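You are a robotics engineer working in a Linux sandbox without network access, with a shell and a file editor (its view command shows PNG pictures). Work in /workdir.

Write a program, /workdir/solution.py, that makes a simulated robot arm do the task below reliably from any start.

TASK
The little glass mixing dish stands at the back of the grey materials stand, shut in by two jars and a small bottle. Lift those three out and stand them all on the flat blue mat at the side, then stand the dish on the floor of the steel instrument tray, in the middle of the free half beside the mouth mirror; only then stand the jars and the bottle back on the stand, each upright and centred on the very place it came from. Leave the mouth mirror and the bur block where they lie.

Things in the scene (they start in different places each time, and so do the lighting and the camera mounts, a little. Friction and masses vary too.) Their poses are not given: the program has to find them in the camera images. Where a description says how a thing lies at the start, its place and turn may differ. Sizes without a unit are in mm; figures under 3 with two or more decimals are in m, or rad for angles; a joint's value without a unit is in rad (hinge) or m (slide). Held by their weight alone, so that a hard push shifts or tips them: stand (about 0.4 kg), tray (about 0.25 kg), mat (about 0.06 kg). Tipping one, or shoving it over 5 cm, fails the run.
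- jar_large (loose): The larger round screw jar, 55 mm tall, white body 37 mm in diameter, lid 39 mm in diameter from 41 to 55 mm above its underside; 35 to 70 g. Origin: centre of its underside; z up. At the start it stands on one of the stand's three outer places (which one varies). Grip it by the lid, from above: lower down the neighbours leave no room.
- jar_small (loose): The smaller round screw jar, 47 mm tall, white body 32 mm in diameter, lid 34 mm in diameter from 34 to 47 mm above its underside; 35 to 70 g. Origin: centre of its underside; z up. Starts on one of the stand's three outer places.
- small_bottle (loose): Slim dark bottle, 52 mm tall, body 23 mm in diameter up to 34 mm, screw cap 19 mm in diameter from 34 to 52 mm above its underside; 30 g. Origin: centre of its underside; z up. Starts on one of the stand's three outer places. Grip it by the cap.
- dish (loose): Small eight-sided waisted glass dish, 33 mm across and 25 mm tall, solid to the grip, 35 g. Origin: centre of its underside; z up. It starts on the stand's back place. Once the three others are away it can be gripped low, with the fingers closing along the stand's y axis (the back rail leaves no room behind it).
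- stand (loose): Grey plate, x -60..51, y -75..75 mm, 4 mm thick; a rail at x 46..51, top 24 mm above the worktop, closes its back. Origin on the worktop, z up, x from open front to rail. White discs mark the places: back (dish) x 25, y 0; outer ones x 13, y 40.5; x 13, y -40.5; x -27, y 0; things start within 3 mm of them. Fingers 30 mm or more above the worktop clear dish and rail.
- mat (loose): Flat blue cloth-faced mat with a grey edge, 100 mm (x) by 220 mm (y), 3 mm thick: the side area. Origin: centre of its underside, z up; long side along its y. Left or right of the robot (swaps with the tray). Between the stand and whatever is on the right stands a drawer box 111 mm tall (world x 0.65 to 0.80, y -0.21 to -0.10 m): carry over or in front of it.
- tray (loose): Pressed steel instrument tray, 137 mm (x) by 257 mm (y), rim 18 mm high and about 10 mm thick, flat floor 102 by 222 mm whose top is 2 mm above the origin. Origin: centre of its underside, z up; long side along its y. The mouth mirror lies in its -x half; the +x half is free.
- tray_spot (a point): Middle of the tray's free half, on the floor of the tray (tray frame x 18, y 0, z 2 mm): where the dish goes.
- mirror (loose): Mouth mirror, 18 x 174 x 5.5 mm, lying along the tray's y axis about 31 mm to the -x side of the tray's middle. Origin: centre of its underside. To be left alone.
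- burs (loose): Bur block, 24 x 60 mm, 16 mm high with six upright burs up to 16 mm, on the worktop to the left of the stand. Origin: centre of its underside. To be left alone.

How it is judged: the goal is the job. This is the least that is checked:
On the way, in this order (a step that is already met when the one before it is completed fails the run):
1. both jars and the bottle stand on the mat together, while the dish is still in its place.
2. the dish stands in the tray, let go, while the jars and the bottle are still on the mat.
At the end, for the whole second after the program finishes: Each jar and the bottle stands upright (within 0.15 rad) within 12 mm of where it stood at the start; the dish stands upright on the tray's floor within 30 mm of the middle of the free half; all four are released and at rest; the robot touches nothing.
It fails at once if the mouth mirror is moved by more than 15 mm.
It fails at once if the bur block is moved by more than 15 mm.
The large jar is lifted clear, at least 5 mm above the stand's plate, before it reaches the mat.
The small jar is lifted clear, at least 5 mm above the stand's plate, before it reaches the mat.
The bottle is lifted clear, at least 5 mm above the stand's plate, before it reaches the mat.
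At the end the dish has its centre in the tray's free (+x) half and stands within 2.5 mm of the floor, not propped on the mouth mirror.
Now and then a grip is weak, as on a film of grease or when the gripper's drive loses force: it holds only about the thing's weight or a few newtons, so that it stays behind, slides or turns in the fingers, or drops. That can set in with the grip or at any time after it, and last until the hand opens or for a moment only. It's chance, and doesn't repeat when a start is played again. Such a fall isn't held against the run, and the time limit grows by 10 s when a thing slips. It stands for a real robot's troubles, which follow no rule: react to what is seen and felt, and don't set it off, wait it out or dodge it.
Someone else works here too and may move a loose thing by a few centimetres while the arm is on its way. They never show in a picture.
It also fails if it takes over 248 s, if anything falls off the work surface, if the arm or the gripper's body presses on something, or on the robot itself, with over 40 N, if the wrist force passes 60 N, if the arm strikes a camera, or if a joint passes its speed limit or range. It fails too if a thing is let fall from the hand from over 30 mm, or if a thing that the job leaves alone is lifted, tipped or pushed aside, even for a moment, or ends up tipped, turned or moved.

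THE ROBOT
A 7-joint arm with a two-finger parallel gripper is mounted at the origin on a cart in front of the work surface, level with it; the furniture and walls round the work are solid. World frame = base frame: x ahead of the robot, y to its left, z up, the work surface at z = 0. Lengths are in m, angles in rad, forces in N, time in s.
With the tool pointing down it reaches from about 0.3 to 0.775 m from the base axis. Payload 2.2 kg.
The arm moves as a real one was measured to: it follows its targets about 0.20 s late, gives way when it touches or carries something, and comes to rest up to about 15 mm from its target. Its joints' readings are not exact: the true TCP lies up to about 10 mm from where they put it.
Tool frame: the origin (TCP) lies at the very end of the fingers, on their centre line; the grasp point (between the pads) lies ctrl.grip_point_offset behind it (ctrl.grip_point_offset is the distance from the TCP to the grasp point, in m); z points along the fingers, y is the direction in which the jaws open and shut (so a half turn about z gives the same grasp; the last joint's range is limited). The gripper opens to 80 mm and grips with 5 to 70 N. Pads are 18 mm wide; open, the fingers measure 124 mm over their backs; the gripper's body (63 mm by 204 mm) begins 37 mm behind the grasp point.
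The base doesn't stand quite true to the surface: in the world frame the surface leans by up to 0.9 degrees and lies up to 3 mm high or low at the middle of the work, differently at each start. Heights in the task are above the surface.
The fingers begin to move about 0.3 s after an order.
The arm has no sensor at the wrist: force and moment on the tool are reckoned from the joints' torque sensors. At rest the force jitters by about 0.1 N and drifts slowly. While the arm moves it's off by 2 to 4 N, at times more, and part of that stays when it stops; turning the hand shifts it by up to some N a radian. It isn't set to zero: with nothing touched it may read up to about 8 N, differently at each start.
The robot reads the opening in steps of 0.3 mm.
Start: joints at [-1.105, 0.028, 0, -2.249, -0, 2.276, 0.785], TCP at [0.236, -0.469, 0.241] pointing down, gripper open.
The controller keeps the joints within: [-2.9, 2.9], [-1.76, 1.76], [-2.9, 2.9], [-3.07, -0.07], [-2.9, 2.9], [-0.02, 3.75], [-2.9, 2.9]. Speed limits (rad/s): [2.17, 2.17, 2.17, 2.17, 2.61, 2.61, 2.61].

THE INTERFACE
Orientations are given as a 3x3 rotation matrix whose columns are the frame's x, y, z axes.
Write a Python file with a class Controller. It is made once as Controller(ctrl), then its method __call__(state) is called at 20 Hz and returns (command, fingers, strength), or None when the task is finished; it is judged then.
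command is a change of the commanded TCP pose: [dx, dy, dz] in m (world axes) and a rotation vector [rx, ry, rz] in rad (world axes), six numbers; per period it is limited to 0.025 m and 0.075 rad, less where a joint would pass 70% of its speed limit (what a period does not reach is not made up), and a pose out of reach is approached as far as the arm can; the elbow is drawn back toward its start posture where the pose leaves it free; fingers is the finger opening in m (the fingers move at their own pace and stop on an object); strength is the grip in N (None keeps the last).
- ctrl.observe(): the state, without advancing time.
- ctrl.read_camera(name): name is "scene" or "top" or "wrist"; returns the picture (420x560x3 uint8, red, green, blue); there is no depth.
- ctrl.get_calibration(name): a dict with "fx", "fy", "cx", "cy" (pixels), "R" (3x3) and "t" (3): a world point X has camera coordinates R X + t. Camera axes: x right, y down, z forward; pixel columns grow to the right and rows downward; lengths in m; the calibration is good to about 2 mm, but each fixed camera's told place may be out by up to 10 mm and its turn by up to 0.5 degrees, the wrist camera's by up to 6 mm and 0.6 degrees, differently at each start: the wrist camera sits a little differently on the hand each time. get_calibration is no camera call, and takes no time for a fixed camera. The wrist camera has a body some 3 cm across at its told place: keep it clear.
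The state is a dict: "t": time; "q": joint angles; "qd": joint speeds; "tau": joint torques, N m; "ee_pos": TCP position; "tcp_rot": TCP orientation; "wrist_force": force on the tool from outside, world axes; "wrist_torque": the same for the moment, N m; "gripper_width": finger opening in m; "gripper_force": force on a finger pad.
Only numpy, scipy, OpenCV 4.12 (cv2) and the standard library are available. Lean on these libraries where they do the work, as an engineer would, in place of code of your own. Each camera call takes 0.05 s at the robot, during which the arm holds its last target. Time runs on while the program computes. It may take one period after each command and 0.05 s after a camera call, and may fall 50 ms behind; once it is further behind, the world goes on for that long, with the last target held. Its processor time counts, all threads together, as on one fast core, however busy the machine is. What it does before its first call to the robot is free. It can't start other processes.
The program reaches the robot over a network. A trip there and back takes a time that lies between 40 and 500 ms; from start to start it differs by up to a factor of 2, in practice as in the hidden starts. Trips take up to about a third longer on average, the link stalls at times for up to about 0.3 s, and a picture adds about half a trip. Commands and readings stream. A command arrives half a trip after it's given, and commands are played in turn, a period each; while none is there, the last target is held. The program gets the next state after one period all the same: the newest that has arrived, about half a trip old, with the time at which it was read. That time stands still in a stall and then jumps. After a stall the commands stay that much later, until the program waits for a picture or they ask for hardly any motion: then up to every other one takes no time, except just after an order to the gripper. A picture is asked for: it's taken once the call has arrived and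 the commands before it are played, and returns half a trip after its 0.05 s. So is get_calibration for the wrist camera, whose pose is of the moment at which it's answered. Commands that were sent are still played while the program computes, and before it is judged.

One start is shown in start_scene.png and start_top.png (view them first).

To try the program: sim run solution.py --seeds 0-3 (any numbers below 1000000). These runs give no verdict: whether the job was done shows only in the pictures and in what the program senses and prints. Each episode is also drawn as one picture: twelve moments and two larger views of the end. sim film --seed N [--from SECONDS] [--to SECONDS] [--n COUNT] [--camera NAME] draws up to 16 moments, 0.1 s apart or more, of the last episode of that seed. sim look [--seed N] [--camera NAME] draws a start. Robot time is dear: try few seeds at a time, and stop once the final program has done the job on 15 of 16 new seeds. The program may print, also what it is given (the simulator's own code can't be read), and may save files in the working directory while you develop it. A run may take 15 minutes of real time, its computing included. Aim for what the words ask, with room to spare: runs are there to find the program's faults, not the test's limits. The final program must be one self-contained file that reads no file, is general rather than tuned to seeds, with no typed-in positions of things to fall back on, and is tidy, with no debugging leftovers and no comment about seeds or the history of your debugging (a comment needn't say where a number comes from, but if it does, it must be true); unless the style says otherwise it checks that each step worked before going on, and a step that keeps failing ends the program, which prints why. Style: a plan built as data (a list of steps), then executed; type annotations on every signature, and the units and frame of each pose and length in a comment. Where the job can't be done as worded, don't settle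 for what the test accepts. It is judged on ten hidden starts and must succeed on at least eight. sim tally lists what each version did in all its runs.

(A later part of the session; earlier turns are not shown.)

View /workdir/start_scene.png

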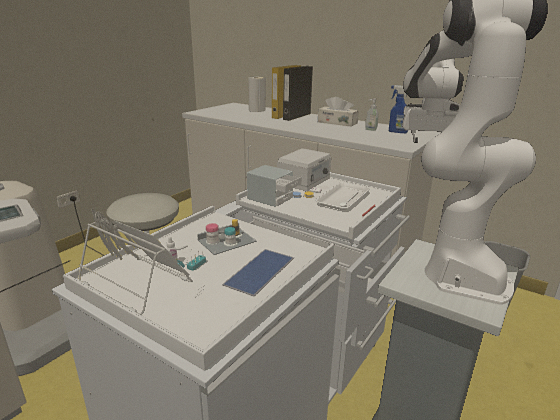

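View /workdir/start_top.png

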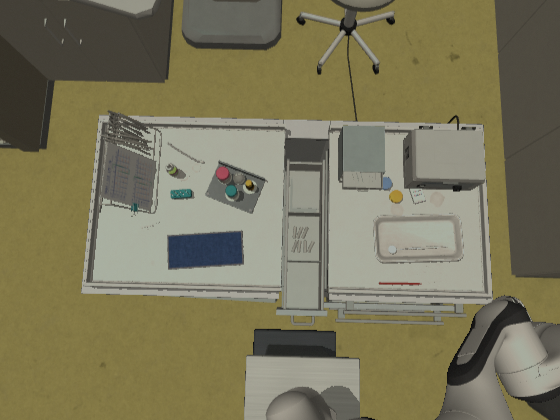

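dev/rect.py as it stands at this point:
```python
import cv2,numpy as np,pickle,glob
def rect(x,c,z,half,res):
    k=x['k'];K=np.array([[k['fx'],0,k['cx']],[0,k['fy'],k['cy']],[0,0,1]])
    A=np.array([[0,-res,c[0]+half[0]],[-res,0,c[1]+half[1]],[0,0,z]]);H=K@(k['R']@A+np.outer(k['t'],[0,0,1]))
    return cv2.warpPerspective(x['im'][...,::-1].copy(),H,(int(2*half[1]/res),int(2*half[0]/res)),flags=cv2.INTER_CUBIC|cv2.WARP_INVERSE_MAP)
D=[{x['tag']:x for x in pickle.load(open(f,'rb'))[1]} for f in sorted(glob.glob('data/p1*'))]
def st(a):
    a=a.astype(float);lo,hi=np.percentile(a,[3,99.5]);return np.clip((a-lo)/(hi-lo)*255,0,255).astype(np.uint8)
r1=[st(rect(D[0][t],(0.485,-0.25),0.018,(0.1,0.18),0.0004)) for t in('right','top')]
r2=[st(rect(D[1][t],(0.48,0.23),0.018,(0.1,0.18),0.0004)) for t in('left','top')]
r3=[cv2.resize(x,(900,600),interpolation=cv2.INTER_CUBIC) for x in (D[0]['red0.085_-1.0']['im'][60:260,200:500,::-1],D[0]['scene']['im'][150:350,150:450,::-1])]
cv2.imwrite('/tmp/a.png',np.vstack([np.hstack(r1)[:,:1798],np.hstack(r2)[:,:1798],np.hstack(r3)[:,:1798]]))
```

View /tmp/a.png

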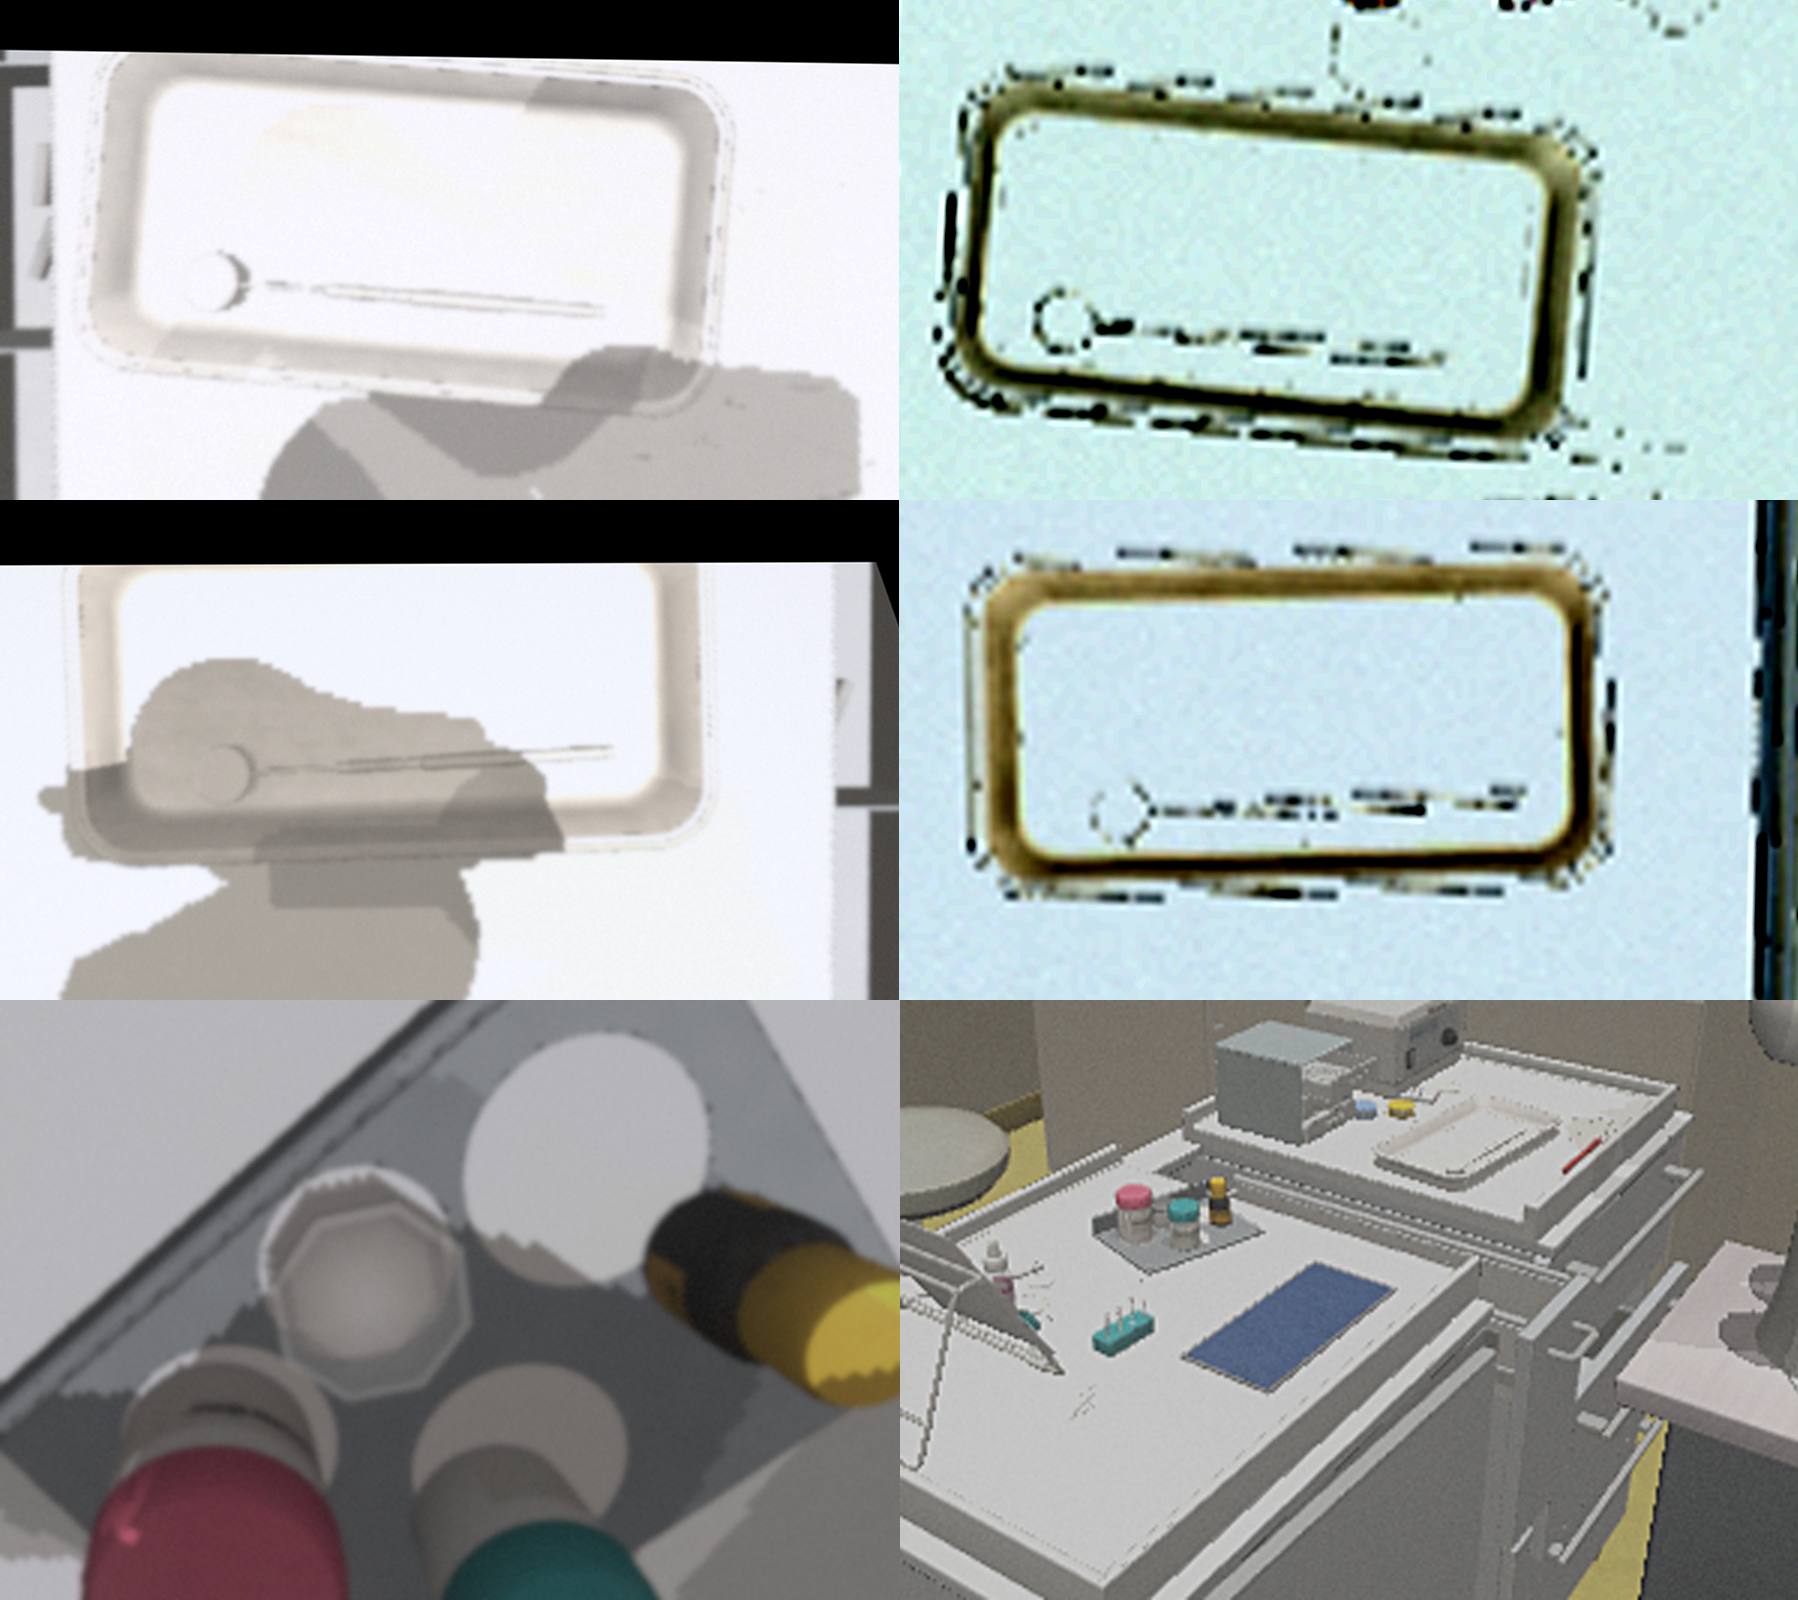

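```bash
cd /workdir; cat > dev/g.py <<'E'
exec(open('dev/rect.py').read().split('def st')[0])
x=D[0]['top']
a=rect(x,(0.58,0.05),0.0,(0.33,0.62),0.0007)
for X in np.arange(0.3,0.91,0.1):
    v=int((0.91-X)/0.0007);cv2.line(a,(0,v),(a.shape[1],v),(0,0,255),1);cv2.putText(a,f'{X:.1f}',(2,v-2),0,0.6,(0,0,255),2)
for Y in np.arange(-0.5,0.61,0.1):
    u=int((0.67-Y)/0.0007);cv2.line(a,(u,0),(u,a.shape[0]),(0,0,255),1);cv2.putText(a,f'{Y:.1f}',(u+2,15),0,0.6,(0,0,255),2)
s=D[0]['scene'];b=cv2.resize(s['im'][130:260,170:420,::-1],None,fx=7,fy=7,interpolation=cv2.INTER_CUBIC)
k=s['k']
def box(x0,x1,y0,y1,z,c):
    P=np.array([[X,Y,Z] for X in(x0,x1) for Y in(y0,y1) for Z in(0,z)]);q=P@k['R'].T+k['t'];uv=(np.c_[q[:,0]/q[:,2]*k['fx']+k['cx']-170,q[:,1]/q[:,2]*k['fy']+k['cy']-130]*7+3).astype(int)
    for i in range(8):
        for j in(1,2,4):
            if i&j==0: cv2.line(b,tuple(uv[i]),tuple(uv[i|j]),c,1)
box(.65,.8,-.21,-.1,.111,(0,0,255));box(.63,.78,-.46,-.28,.11,(255,0,0))
cv2.imwrite('/tmp/a.png',np.vstack([a[:,:1750],b]))
E
python3 dev/g.py
```

View /tmp/a.png

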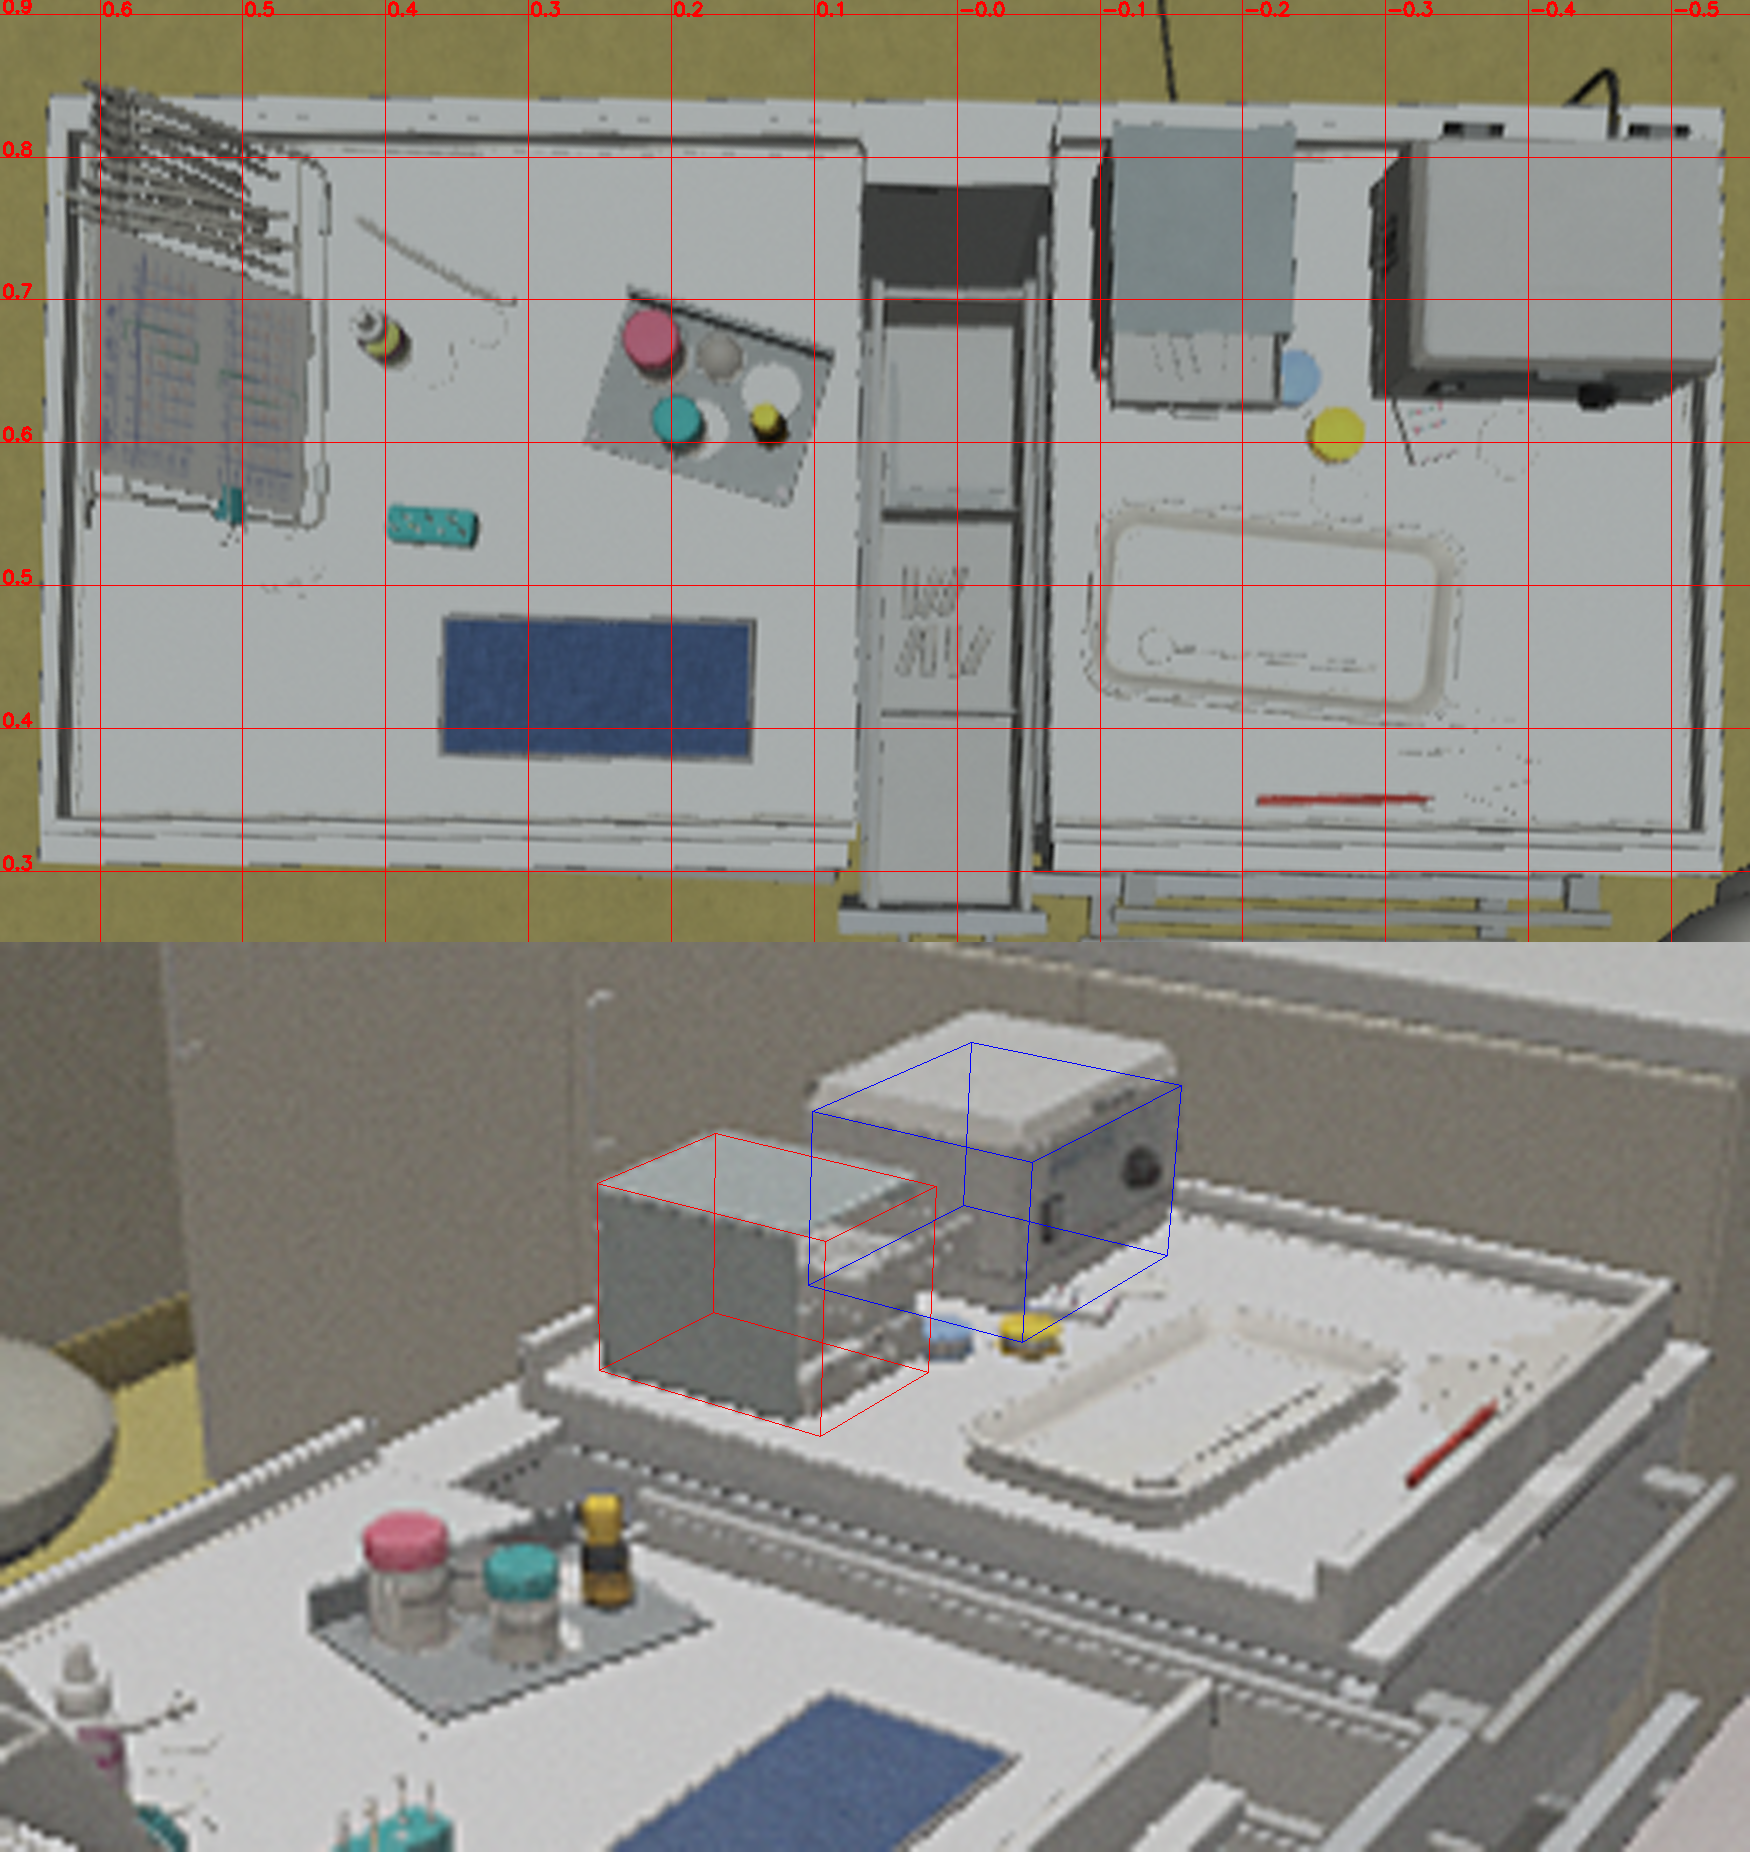

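```bash
cd /workdir; cat > dev/part1.py <<'E'
"""Free the glass dish from the materials stand, put it in the tray, and restore the stand.

Lengths are in m, angles in rad, forces in N and times in s. "World" is the base frame as the
joint readings give it. The top camera finds things roughly; the wrist camera, calibrated
against the finger pads, measures them just before each grip and each set-down.
"""
from __future__ import annotations

from dataclasses import dataclass, field, replace
from itertools import product
from typing import Any, Callable, Generator, Optional

import cv2
import numpy as np
from scipy.ndimage import map_coordinates
from scipy.optimize import least_squares
from scipy.spatial.transform import Rotation

cv2.setNumThreads(1)

Array = np.ndarray
Command = tuple[Array, float, float]  # TCP change (m, rad; world), opening (m), grip (N)
Action = Generator[Command, None, Any]  # yields one command per control period
UP = np.array([0.0, 0.0, 1.0])


class StepFailed(Exception):
    """An attempt did not work; the message says why."""


# ------------------------------------------------------------------------------- the things


@dataclass(frozen=True)
class Thing:
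    """A thing to carry. Lengths in m, in its own frame (origin: centre of the underside)."""

    name: str
    height: float
    radius: float  # of the part that is gripped
    body_radius: float
    lid_from: float  # height of the lid's lower edge
    grip_height: float  # height of the TCP when it is gripped
    hue: float = 0.0  # of the lid, on OpenCV's 0..180 scale
    tint: tuple[float, float, float] = (0, 0, 0)  # RGB weights that make the lid stand out


JAR_LARGE = Thing("large jar", 0.055, 0.0195, 0.0185, 0.041, 0.038, 174, (1, -1, 0))
JAR_SMALL = Thing("small jar", 0.047, 0.017, 0.016, 0.034, 0.031, 90, (-1, 1, 0))
BOTTLE = Thing("bottle", 0.052, 0.0095, 0.0115, 0.034, 0.037, 24, (0, 1, -1))
DISH = Thing("dish", 0.025, 0.0165, 0.0165, 0.0, 0.007)
LIDDED = (JAR_LARGE, JAR_SMALL, BOTTLE)

# Points in m, in the frame of the stand, the mat or the tray.
PLATE_TOP, MAT_TOP, TRAY_FLOOR = 0.004, 0.003, 0.002
DISH_PLACE = np.array([0.025, 0.0, PLATE_TOP])
OUTER_PLACES = np.array([[0.013, 0.0405, PLATE_TOP], [0.013, -0.0405, PLATE_TOP],
                         [-0.027, 0.0, PLATE_TOP]])
MAT_SLOTS = np.array([[0.0, y, MAT_TOP] for y in (-0.068, 0.0, 0.068)])
TRAY_SPOT = np.array([0.018, 0.0, TRAY_FLOOR])
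MIRROR_X = -0.031


@dataclass(frozen=True)
class Pose:
    """A level frame: origin in m and turn about z in rad, both in the world."""

    pos: Array
    yaw: float = 0.0

    def turn(self, vectors: Array) -> Array:
        return vectors @ Rotation.from_rotvec(self.yaw * UP).as_matrix().T

    def to_world(self, points: Array) -> Array:
        return self.turn(points) + self.pos

    def to_local(self, points: Array) -> Array:
        return Pose(self.pos, -self.yaw).turn(points - self.pos)


def wrap(angle: float, period: float = 2 * np.pi) -> float:
    """The equivalent angle nearest to zero."""
    return (angle + period / 2) % period - period / 2


def apart(a: Array, b: Array) -> float:
    """Horizontal distance between two points, m."""
    return float(np.hypot(*(a - b)[:2]))


# ----------------------------------------------------------------------------------- vision


@dataclass
class View:
    """A picture and its camera: a world point X (m) has camera coordinates rot X + shift."""

    rgb: Array
    lens: Array  # 3x3 intrinsic matrix, pixels
    rot: Array
    shift: Array
    hidden: Array  # mask of the pixels covered by the hand

    @property
    def eye(self) -> Array:
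        """The camera's place, m, world."""
        return -self.rot.T @ self.shift

    def project(self, points: Array) -> Array:
        """World points (m) to pixels."""
        rays = (points @ self.rot.T + self.shift) @ self.lens.T
        return rays[..., :2] / rays[..., 2:]

    def on_plane(self, pixel: Array, z: float) -> Array:
        """The world point (m) at height z that a pixel shows."""
        ray = self.rot.T @ np.linalg.solve(self.lens, [*pixel, 1.0])
        return self.eye + ray * (z - self.eye[2]) / ray[2]

    def shade(self) -> Array:
        """Log brightness, in which an edge is as strong in shadow as in light."""
        return 100 * np.log(self.rgb.astype(np.float32).mean(axis=2) + 10)

    def tinted(self, weights: tuple[float, float, float]) -> Array:
        return self.rgb.astype(np.float32) @ np.float32(weights)

    def coloured(self, hue: float, spread: float = 10) -> Array:
        """Mask of the saturated pixels of about this hue."""
        hsv = cv2.cvtColor(self.rgb, cv2.COLOR_RGB2HSV).astype(np.int16)
        near = np.abs((hsv[..., 0] - int(hue) + 90) % 180 - 90) <= spread
        return (near & (hsv[..., 1] > 85) & (hsv[..., 2] > 35)).astype(np.uint8)


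# An outline is an (N, 2, 3) array of short strokes in a thing's own frame, m. Seen from the
# camera, each stroke has the brighter side on its left. A shape gives the outline that shows
# from a camera place (m, same frame).
Shape = Callable[[Array], Array]


def strokes(corners: Any, step: float = 0.005) -> Array:
    """Cut a polyline (m) into strokes about `step` long."""
    corners = np.asarray(corners, float)
    pieces = []
    for a, b in zip(corners, corners[1:]):
        ends = np.linspace(a, b, 1 + max(1, round(np.linalg.norm(b - a) / step)))
        pieces.append(np.stack([ends[:-1], ends[1:]], axis=1))
    return np.concatenate(pieces)


def rectangle(half_x: float, half_y: float, z: float, cut: float = 0.0) -> Array:
    """Outline of a centred rectangle, bright inside, without the last `cut` of each side."""
    x, y = half_x, half_y
    sides = [((x, cut - y), (x, y - cut)), ((x - cut, y), (cut - x, y)),
             ((-x, y - cut), (-x, cut - y)), ((cut - x, -y), (x - cut, -y))]
    return np.concatenate([strokes([(*a, z), (*b, z)]) for a, b in sides])


def stand_shape(eye: Array) -> Array:
    """The dark plate and rail against the worktop."""
    front = PLATE_TOP * (eye[0] > -0.060)
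    back = 0.024 * (eye[0] < 0.051)
    left, right = PLATE_TOP * (eye[1] < 0.075), PLATE_TOP * (eye[1] > -0.075)
    return np.concatenate([strokes(side, 0.004) for side in (
        [(-0.060, -0.072, front), (-0.060, 0.072, front)],
        [(-0.057, 0.075, left), (0.040, 0.075, left)],
        [(0.051, 0.072, back), (0.051, -0.072, back)],
        [(0.040, -0.075, right), (-0.057, -0.075, right)])])


def mat_shape(eye: Array) -> Array:
    """The blue cloth inside its grey edge."""
    return rectangle(0.047, 0.107, MAT_TOP, cut=0.003)


def tray_shape(eye: Array) -> Array:
    """The foot and the top of the sloping wall, which is darker than floor and rim."""
    return np.concatenate([rectangle(0.050, 0.110, 0.003, cut=0.015),
                           rectangle(0.0615, 0.1215, 0.018, cut=0.02)[:, ::-1]])


def pads_shape(opening: float) -> Array:
    """The ends of the two black pads' silhouettes, in the tool frame."""
    half, length, inner = 0.0088, 0.0176, opening / 2
    left = np.concatenate([strokes(line, 0.0008) for line in (
        [(half, -inner - 0.008, 0), (half, -inner - 0.001, 0)],
        [(half - 0.0005, -inner, 0), (half - 0.003, -inner, 0)],
        [(-half, -inner, -length + 0.008), (-half, -inner, -length + 0.001)],
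        [(-half, -inner - 0.001, -length), (-half, -inner - 0.007, -length)])])
    return np.concatenate([left, left[:, ::-1] * (1, -1, 1)])


def lid_shape(thing: Thing, lying: bool = False) -> Shape:
    """The border of the lid's coloured patch.

    A lying thing's frame is on the surface under the middle of its lid, x toward its top.
    """
    angles = np.linspace(0, 2 * np.pi, 49)
    ring = np.stack([np.cos(angles), np.sin(angles), 0 * angles], axis=1) * thing.radius
    ring = np.stack([ring[:-1], ring[1:]], axis=1)
    rot, shift = np.eye(3), np.zeros(3)
    if lying:
        rot = Rotation.from_rotvec([0, np.pi / 2, 0]).as_matrix()
        shift = np.array([-(thing.height + thing.lid_from) / 2, 0,
                          max(thing.radius, thing.body_radius)])

    def shape(eye: Array) -> Array:
        eye = (eye - shift) @ rot
        facing = ring.mean(axis=1) @ eye > thing.radius ** 2
        top = ring[~facing] if eye[2] > thing.height else ring[facing][:, ::-1]
        parts = [top + thing.height * UP, ring[facing] + thing.lid_from * UP]
        for i in np.flatnonzero(facing != np.roll(facing, 1)):
            ends = ring[i, 0] + np.outer([thing.height, thing.lid_from], UP)
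            parts.append(strokes(ends if facing[i] else ends[::-1], 0.003))
        return np.concatenate(parts) @ rot.T + shift

    return shape


def in_picture(view: View, outline: Array, pose: Pose) -> tuple[Array, Array]:
    """Pixel positions of an outline's strokes, and unit normals toward their bright side."""
    ends = view.project(pose.to_world(outline))
    along = ends[:, 1] - ends[:, 0]
    normals = along[:, ::-1] * (1, -1) / np.maximum(np.hypot(*along.T), 1e-9)[:, None]
    return ends.mean(axis=1), normals


def refine(view: View, image: Array, shape: Shape, pose: Pose, reach: tuple[float, ...],
           z_doubt: float, contrast: float = 1.0) -> tuple[Pose, float]:
    """Pull a shape onto the edges of `image`, looking `reach` pixels around in each pass.

    z_doubt (m) is how far the given height may be wrong. Returns the pose and the share of
    the outline in view that lies on an edge.
    """
    start = np.array([*pose.pos, pose.yaw])
    doubt = np.array([0.05, 0.05, z_doubt, 0.5])
    share = 0.0
    for pixels in reach:
        outline = shape(pose.to_local(view.eye))
        middles, normals = in_picture(view, outline, pose)
        steps = np.arange(-pixels - 1, pixels + 1.01, 0.5)
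        where = (middles[:, None] + normals[:, None] * steps[:, None]).T[::-1]
        shown = map_coordinates(view.hidden, where, order=0, cval=1).max(axis=0) == 0
        profile = map_coordinates(image, where, order=1, mode="nearest")
        slope = (profile[4:] - profile[:-4]) / 2
        peak = slope.argmax(axis=0)
        close = np.abs(np.arange(len(slope))[:, None] - peak) <= 2
        weight = np.maximum(slope - 0.6 * slope.max(axis=0), 0) * close + 1e-9
        edges = middles + normals * (steps[2:-2] @ weight / weight.sum(axis=0))[:, None]
        found = shown & (slope.max(axis=0) > contrast)
        if found.sum() < 8 or shown.mean() < 0.35:
            return pose, 0.0

        def misses(p: Array) -> Array:
            now, _ = in_picture(view, outline[found], Pose(p[:3], p[3]))
            return np.concatenate([((now - edges[found]) * normals[found]).sum(axis=1),
                                   (p - start) / doubt])

        fit = least_squares(misses, [*pose.pos, pose.yaw], loss="cauchy", f_scale=pixels / 3,
                            x_scale=[1e-3, 1e-3, 1e-3, 1e-2], max_nfev=12, ftol=1e-3)
        pose = Pose(fit.x[:3], fit.x[3])
        share = float((np.abs(fit.fun[:-4]) < 1.2).sum() / shown.sum())
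    return pose, share


def search(view: View, image: Array, shape: Shape, centre: Array, span: tuple[float, float],
           yaws: Array, cell: float = 0.002) -> Pose:
    """The pose within `span` (m, world x and y) of `centre` that best matches the edges."""
    first = shape(view.eye - centre)
    level = centre[2] + first[..., 2].mean()
    margin = int(1.3 * np.hypot(*first[..., :2].T).max() / cell) + 2
    counts = np.ceil(np.array(span) / cell).astype(int) + margin
    corner = centre[:2] - counts * cell
    plan = np.array([[cell, 0, corner[0]], [0, cell, corner[1]], [0, 0, level]])
    to_pixels = view.lens @ (view.rot @ plan + np.outer(view.shift, UP))
    flat = cv2.warpPerspective(cv2.GaussianBlur(image, (0, 0), 0.8), to_pixels,
                               tuple(2 * counts + 1), borderMode=cv2.BORDER_REPLICATE,
                               flags=cv2.INTER_LINEAR | cv2.WARP_INVERSE_MAP)
    slope = np.dstack([cv2.Sobel(flat, cv2.CV_32F, 1, 0), cv2.Sobel(flat, cv2.CV_32F, 0, 1)]) / 8
    slope /= np.linalg.norm(slope, axis=2, keepdims=True) + 1.5
    slope = cv2.GaussianBlur(slope, (0, 0), 0.8)
    best = (-np.inf, Pose(centre))
    for yaw in yaws:
        pose = Pose(centre, yaw)
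        rays = pose.to_world(shape(pose.to_local(view.eye))) - view.eye
        ends = (view.eye + rays * (level - view.eye[2]) / rays[..., 2:] - centre)[..., :2] / cell
        cells = np.clip(np.rint(ends.mean(axis=1)).astype(int) + margin, 0, 2 * margin)
        template = np.zeros((2 * margin + 1, 2 * margin + 1, 2), np.float32)
        template[cells[:, 1], cells[:, 0]] = (ends[:, 1] - ends[:, 0])[:, ::-1] * (-1, 1)
        _, score, _, at = cv2.minMaxLoc(cv2.matchTemplate(slope, template, cv2.TM_CCORR))
        if score > best[0]:
            best = (score, Pose(np.array([*(corner + (np.array(at) + margin) * cell), centre[2]]), yaw))
    return best[1]
E
cat > dev/t1.py <<'E'
exec(open('dev/part1.py').read())
import pickle,glob,time
def lens(k): return np.array([[k['fx'],0,k['cx']],[0,k['fy'],k['cy']],[0,0,1]])
def draw(im,v,shape,p,s=2):
    m,n=in_picture(v,shape(p.to_local(v.eye)),p)
    for a,b in zip(m,n): cv2.circle(im,tuple(np.rint((a+.5)*s-.5).astype(int)),1,(0,255,0),-1)
out=[]
for f in sorted(glob.glob('data/p1*')):
    d={x['tag']:x for x in pickle.load(open(f,'rb'))[1]}
    x=d['start'];k=x['k'];s=x['st']
    Rm=k['R']@s['tcp_rot'];tm=k['R']@s['ee_pos']+k['t'];Z=np.zeros((420,560),np.uint8)
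    for tag in ['start','right','gap','left','red0.085_-1.0','w0.06','w0.04']:
        v=View(d[tag]['im'],lens(k),Rm,tm,Z);w=d[tag]['st']['gripper_width'];sh=lambda e:pads_shape(w)
        p,q=refine(v,v.shade(),sh,Pose(np.zeros(3)),(20,10,4,2),0.02,5); print(tag,np.round(p.pos*1e3,2),round(np.degrees(p.yaw),2),q)
        if tag=='start':
            P=p;im=cv2.resize(v.rgb[...,::-1],None,fx=4,fy=4);draw(im,v,sh,p,4);cv2.imwrite('/tmp/f.png',im[1100:1550,600:2000])
    Rc=Rotation.from_rotvec(P.yaw*UP).as_matrix();tm=Rm@P.pos+tm;Rm=Rm@Rc
    v=View(d['top']['im'],lens(d['top']['k']),d['top']['k']['R'],d['top']['k']['t'],Z)
    im=cv2.resize(v.rgb[...,::-1],None,fx=2,fy=2);poses={}
    for n,sh,img in [('stand',stand_shape,v.shade()),('mat',mat_shape,v.tinted((-1,0,1))),('tray',tray_shape,v.shade())]:
        t=time.process_time();p=search(v,img,sh,np.array([.55,0,0]),(.2,.42),np.radians(np.arange(-45,46,4)),0.003);t1=time.process_time()
        p,q=refine(v,img,sh,p,(3,2),1e-4);print(n,np.round(p.pos*1e3,1),round(np.degrees(p.yaw),2),q,t1-t,time.process_time()-t1);draw(im,v,sh,p);poses[n]=p
    ims=[im]
    for tag,x in d.items():
        if x['cam']!='wrist' or tag=='start':continue
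        s=x['st'];R=Rm@s['tcp_rot'].T;v=View(x['im'],lens(k),R,tm-R@s['ee_pos'],Z)
        im=cv2.resize(v.rgb[...,::-1],None,fx=2,fy=2)
        for n,sh,img in [('stand',stand_shape,v.shade()),('mat',mat_shape,v.tinted((-1,0,1))),('tray',tray_shape,v.shade())]:
            u=v.project(poses[n].pos)
            if not(30<u[0]<530 and 0<u[1]<330):continue
            p=search(v,img,sh,poses[n].pos,(.05,.05),poses[n].yaw+np.radians(np.arange(-12,13,3)))
            p,q=refine(v,img,sh,p,(6,3,2),0.01);print(tag,n,np.round(p.pos*1e3,1),round(np.degrees(p.yaw),2),round(q,2));draw(im,v,sh,p)
            if n=='stand':
              for th in LIDDED:
                m=cv2.morphologyEx(v.coloured(th.hue),cv2.MORPH_OPEN,np.ones((5,5)));_,l,st,c=cv2.connectedComponentsWithStats(m);best=(0,None)
                for i in range(1,len(c)):
                    g=v.on_plane(c[i],p.pos[2]+PLATE_TOP+th.height-0.003);g[2]=p.pos[2]+PLATE_TOP
                    if apart(g,p.pos)>0.08 or st[i,4]<150:continue
                    pp,q=refine(v,v.tinted(th.tint),lid_shape(th),Pose(g),(8,4,2),0.01,3)
                    if q>best[0]:best=(q,pp)
                if best[1]: draw(im,v,lid_shape(th),best[1]);print('      ',th.name,np.round(best[1].pos*1e3,1),np.round(p.to_local(best[1].pos)*1e3,1),round(best[0],2))
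        if tag in('right','red0.18_0','red0.085_1.2'): ims.append(im)
    out.append(np.vstack([np.hstack(ims[:2]),np.hstack(ims[2:])]))
for i,o in enumerate(out):cv2.imwrite(f'/tmp/a{i}.png',o)
E
python3 dev/t1.py
```

View /tmp/f.png

View /tmp/a0.png

```text
start [1.9  1.07 6.06] -2.39 0.5714285714285714
right [-2.85  4.69 10.95] -1.19 0.5892857142857143
gap [2.15 2.23 3.59] -0.23 0.6071428571428571
left [2.51 1.85 6.7 ] -0.28 0.5714285714285714
red0.085_-1.0 [ 14.56  -3.37 -12.01] -0.29 0.48214285714285715
w0.06 [2.27 2.01 7.09] -0.58 0.6379310344827587
w0.04 [1.61 2.21 4.21] -0.32 0.6785714285714286
stand [631.9 172.6  -0. ] -17.49 1.0 0.09489675400000008 0.0058073839999999155
mat [428.7 252.3  -0. ] -0.84 1.0 0.09821192600000006 0.004051142999999868
tray [ 481.4 -217.6    0. ] -6.05 0.9181818181818182 0.1012219780000001 0.0060391849999998914
right tray [ 497.3 -234.3   12.2] -7.32 0.56
gap tray [ 495.6 -213.8   13.9] -7.24 0.62
left mat [443.1 249.4   4.2] -1.89 1.0
red0.18_0 stand [651.  167.9   6.5] -18.4 0.93
       large jar [677.  203.7   1.7] [13.4 42.3 -4.8] 1.0
       small jar [619.9 187.1  -1.8] [-35.6   8.5  -8.3] 1.0
       bottle [617.8 122.1  -4.6] [-17.1 -53.9 -11.1] 1.0
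red0.11_0 stand [650.3 169.1   6.7] -18.31 0.91
       large jar [676.6 205.3   8.3] [13.6 42.7  1.6] 1.0
       small jar [618.1 188.4   1.5] [-36.6   8.2  -5.2] 1.0
       bottle [620.6 127.8   7.6] [-15.3 -48.6   0.9] 0.98
red0.085_0 stand [649.4 170.1   5.3] -18.42 0.75
       large jar [675.  205.8   6.3] [13. 42.  1.] 0.95
       small jar [616.5 189.1   2.6] [-37.1   7.6  -2.7] 1.0
red0.085_1.2 stand [650.6 169.4   5.6] -18.36 0.82
       large jar [677.5 203.3   5. ] [14.8 40.7 -0.6] 0.91
       small jar [620.9 186.1   3. ] [-33.5   6.4  -2.6] 1.0
       bottle [644.6 192.5  50.3] [-13.   20.1  44.7] 0.37
red0.085_-1.0 stand [648.5 170.5   5.5] -18.35 0.79
       large jar [674.  209.2   4.5] [12.1 44.7 -0.9] 0.95
       small jar [617.  193.5   2.7] [-37.   11.9  -2.8] 0.95
       bottle [619.2 130.4   7.5] [-15.2 -47.3   2. ] 0.9
w0.06 stand [650.4 168.6   6.5] -18.31 0.88
       large jar [676.6 204.5   5.2] [13.6 42.3 -1.3] 1.0
       small jar [621.2 188.4   5. ] [-34.    9.6  -1.5] 1.0
       bottle [620.5 126.4   6.2] [-15.2 -49.5  -0.3] 1.0
w0.04 stand [650.4 168.8   6.4] -18.31 0.91
       large jar [676.6 204.6   5.2] [13.6 42.3 -1.2] 1.0
       small jar [619.5 187.8   1.2] [-35.4   8.4  -5.2] 1.0
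       bottle [618.3 124.    1.6] [-16.4 -52.6  -4.9] 0.98
w0.02 stand [650.4 168.9   6.3] -18.33 0.87
       large jar [677.1 205.    8.4] [13.9 42.7  2.1] 1.0
       small jar [619.5 187.9   1.3] [-35.4   8.3  -5. ] 1.0
       bottle [6.177e+02 1.234e+02 2.000e-01] [-16.8 -53.5  -6.1] 0.98
w0.0 stand [650.4 168.9   6.4] -18.32 0.91
       large jar [676.6 204.7   5. ] [13.6 42.2 -1.4] 1.0
       small jar [621.4 188.7   5.6] [-33.8   9.7  -0.8] 1.0
       bottle [617.2 122.8  -0.9] [-17.1 -54.2  -7.3] 1.0
start [5.72 3.15 5.02] 0.34 0.5892857142857143
right [2.64 5.13 7.66] 0.28 0.5714285714285714
gap [5.36 3.41 1.08] 0.33 0.5714285714285714
left [5.74 3.07 5.01] 0.37 0.5714285714285714
red0.085_-1.0 [5.27 2.22 3.86] -1.73 0.5714285714285714
w0.06 [11.   -4.38 -5.7 ] 0.89 0.3448275862068966
w0.04 [4.58 3.21 2.14] 0.72 0.6428571428571429
stand [667.8 165.   -0. ] 3.25 0.9916666666666667 0.09298400200000012 0.005048583999999856
mat [ 496.9 -302.4   -0. ] 6.51 0.85 0.09582410400000008 0.006441344999999821
tray [491.5 253.5   0. ] 0.79 0.9409090909090909 0.10126228800000003 0.0069151050000000325
right mat [ 505.5 -312.8   -3.4] 7.75 0.96
left tray [498.2 252.8   1.4] 2.14 0.5
red0.18_0 stand [680.9 165.4   6. ] 4.19 1.0
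       large jar [651.4 162.    9.8] [-29.7  -1.3   3.8] 1.0
       small jar [689.5 208.1   3.8] [11.7 41.9 -2.3] 0.88
       bottle [700.7 115.6 -40.5] [ 16.1 -51.1 -46.6] 0.67
red0.18_0 tray [500.2 251.4   6.8] 2.42 0.71
red0.11_0 stand [679.8 166.4   5.3] 4.36 0.87
       large jar [649.7 162.7   6.1] [-30.3  -1.5   0.8] 1.0
       small jar [688.2 208.1   7.4] [11.6 40.9  2.1] 1.0
       bottle [694.7 128.1   5.4] [ 11.9 -39.3   0.1] 0.98
red0.085_0 stand [679.2 166.4   5. ] 4.17 0.88
       large jar [648.  162.5   4.8] [-31.4  -1.6  -0.2] 0.88
       small jar [687.5 208.3   6.9] [11.3 41.2  1.9] 1.0
       bottle [693.5 127.5   4.5] [ 11.4 -39.8  -0.5] 0.9
red0.085_1.2 stand [680.1 165.5   5. ] 4.12 0.93
       large jar [650.5 158.5   3. ] [-30.   -4.9  -2. ] 0.9
       small jar [689.6 206.2   5.6] [12.4 39.9  0.6] 1.0
       bottle [697.7 122.2   2.4] [ 14.4 -44.4  -2.5] 0.87
red0.085_-1.0 stand [676.3 166.6  -2.9] 4.14 0.75
       large jar [648.1 166.4   3.6] [-28.1   1.8   6.5] 0.98
       small jar [687.4 214.2   2.7] [14.6 46.7  5.6] 0.77
       bottle [695.2 124.4  10.3] [ 15.9 -43.4  13.2] 0.55
w0.06 stand [680.3 166.6   5.9] 4.27 0.91
       large jar [649.9 162.6   4. ] [-30.6  -1.8  -1.9] 1.0
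       small jar [689.  209.1   2.4] [11.9 41.7 -3.5] 0.98
       bottle [695.6 128.    4.8] [ 12.4 -39.6  -1.2] 0.98
w0.06 tray [499.4 252.3   6.9] 2.33 0.58
w0.04 stand [680.2 166.8   5.9] 4.27 0.91
       large jar [649.9 162.7   4.3] [-30.5  -1.8  -1.6] 1.0
       small jar [688.8 208.7   5.4] [11.7 41.2 -0.5] 1.0
       bottle [695.7 127.7   3.4] [ 12.6 -40.1  -2.5] 1.0
w0.04 tray [499.4 252.5   7. ] 2.34 0.6
w0.02 stand [680.2 166.8   5.9] 4.29 0.91
       large jar [649.9 162.7   4.3] [-30.5  -1.8  -1.6] 1.0
       small jar [688.6 208.6   6.4] [11.5 41.   0.5] 0.95
       bottle [695.7 127.6   2.9] [ 12.5 -40.2  -3. ] 0.97
w0.02 tray [499.5 252.4   7.2] 2.31 0.57
w0.0 stand [680.2 166.8   5.9] 4.28 0.91
       large jar [650.3 163.    6.5] [-30.1  -1.6   0.6] 1.0
       small jar [688.9 209.    4.1] [11.9 41.4 -1.8] 1.0
       bottle [695.7 127.6   2.8] [ 12.6 -40.2  -3.1] 1.0
w0.0 tray [497.3 256.1   3.8] 2.47 0.65
```

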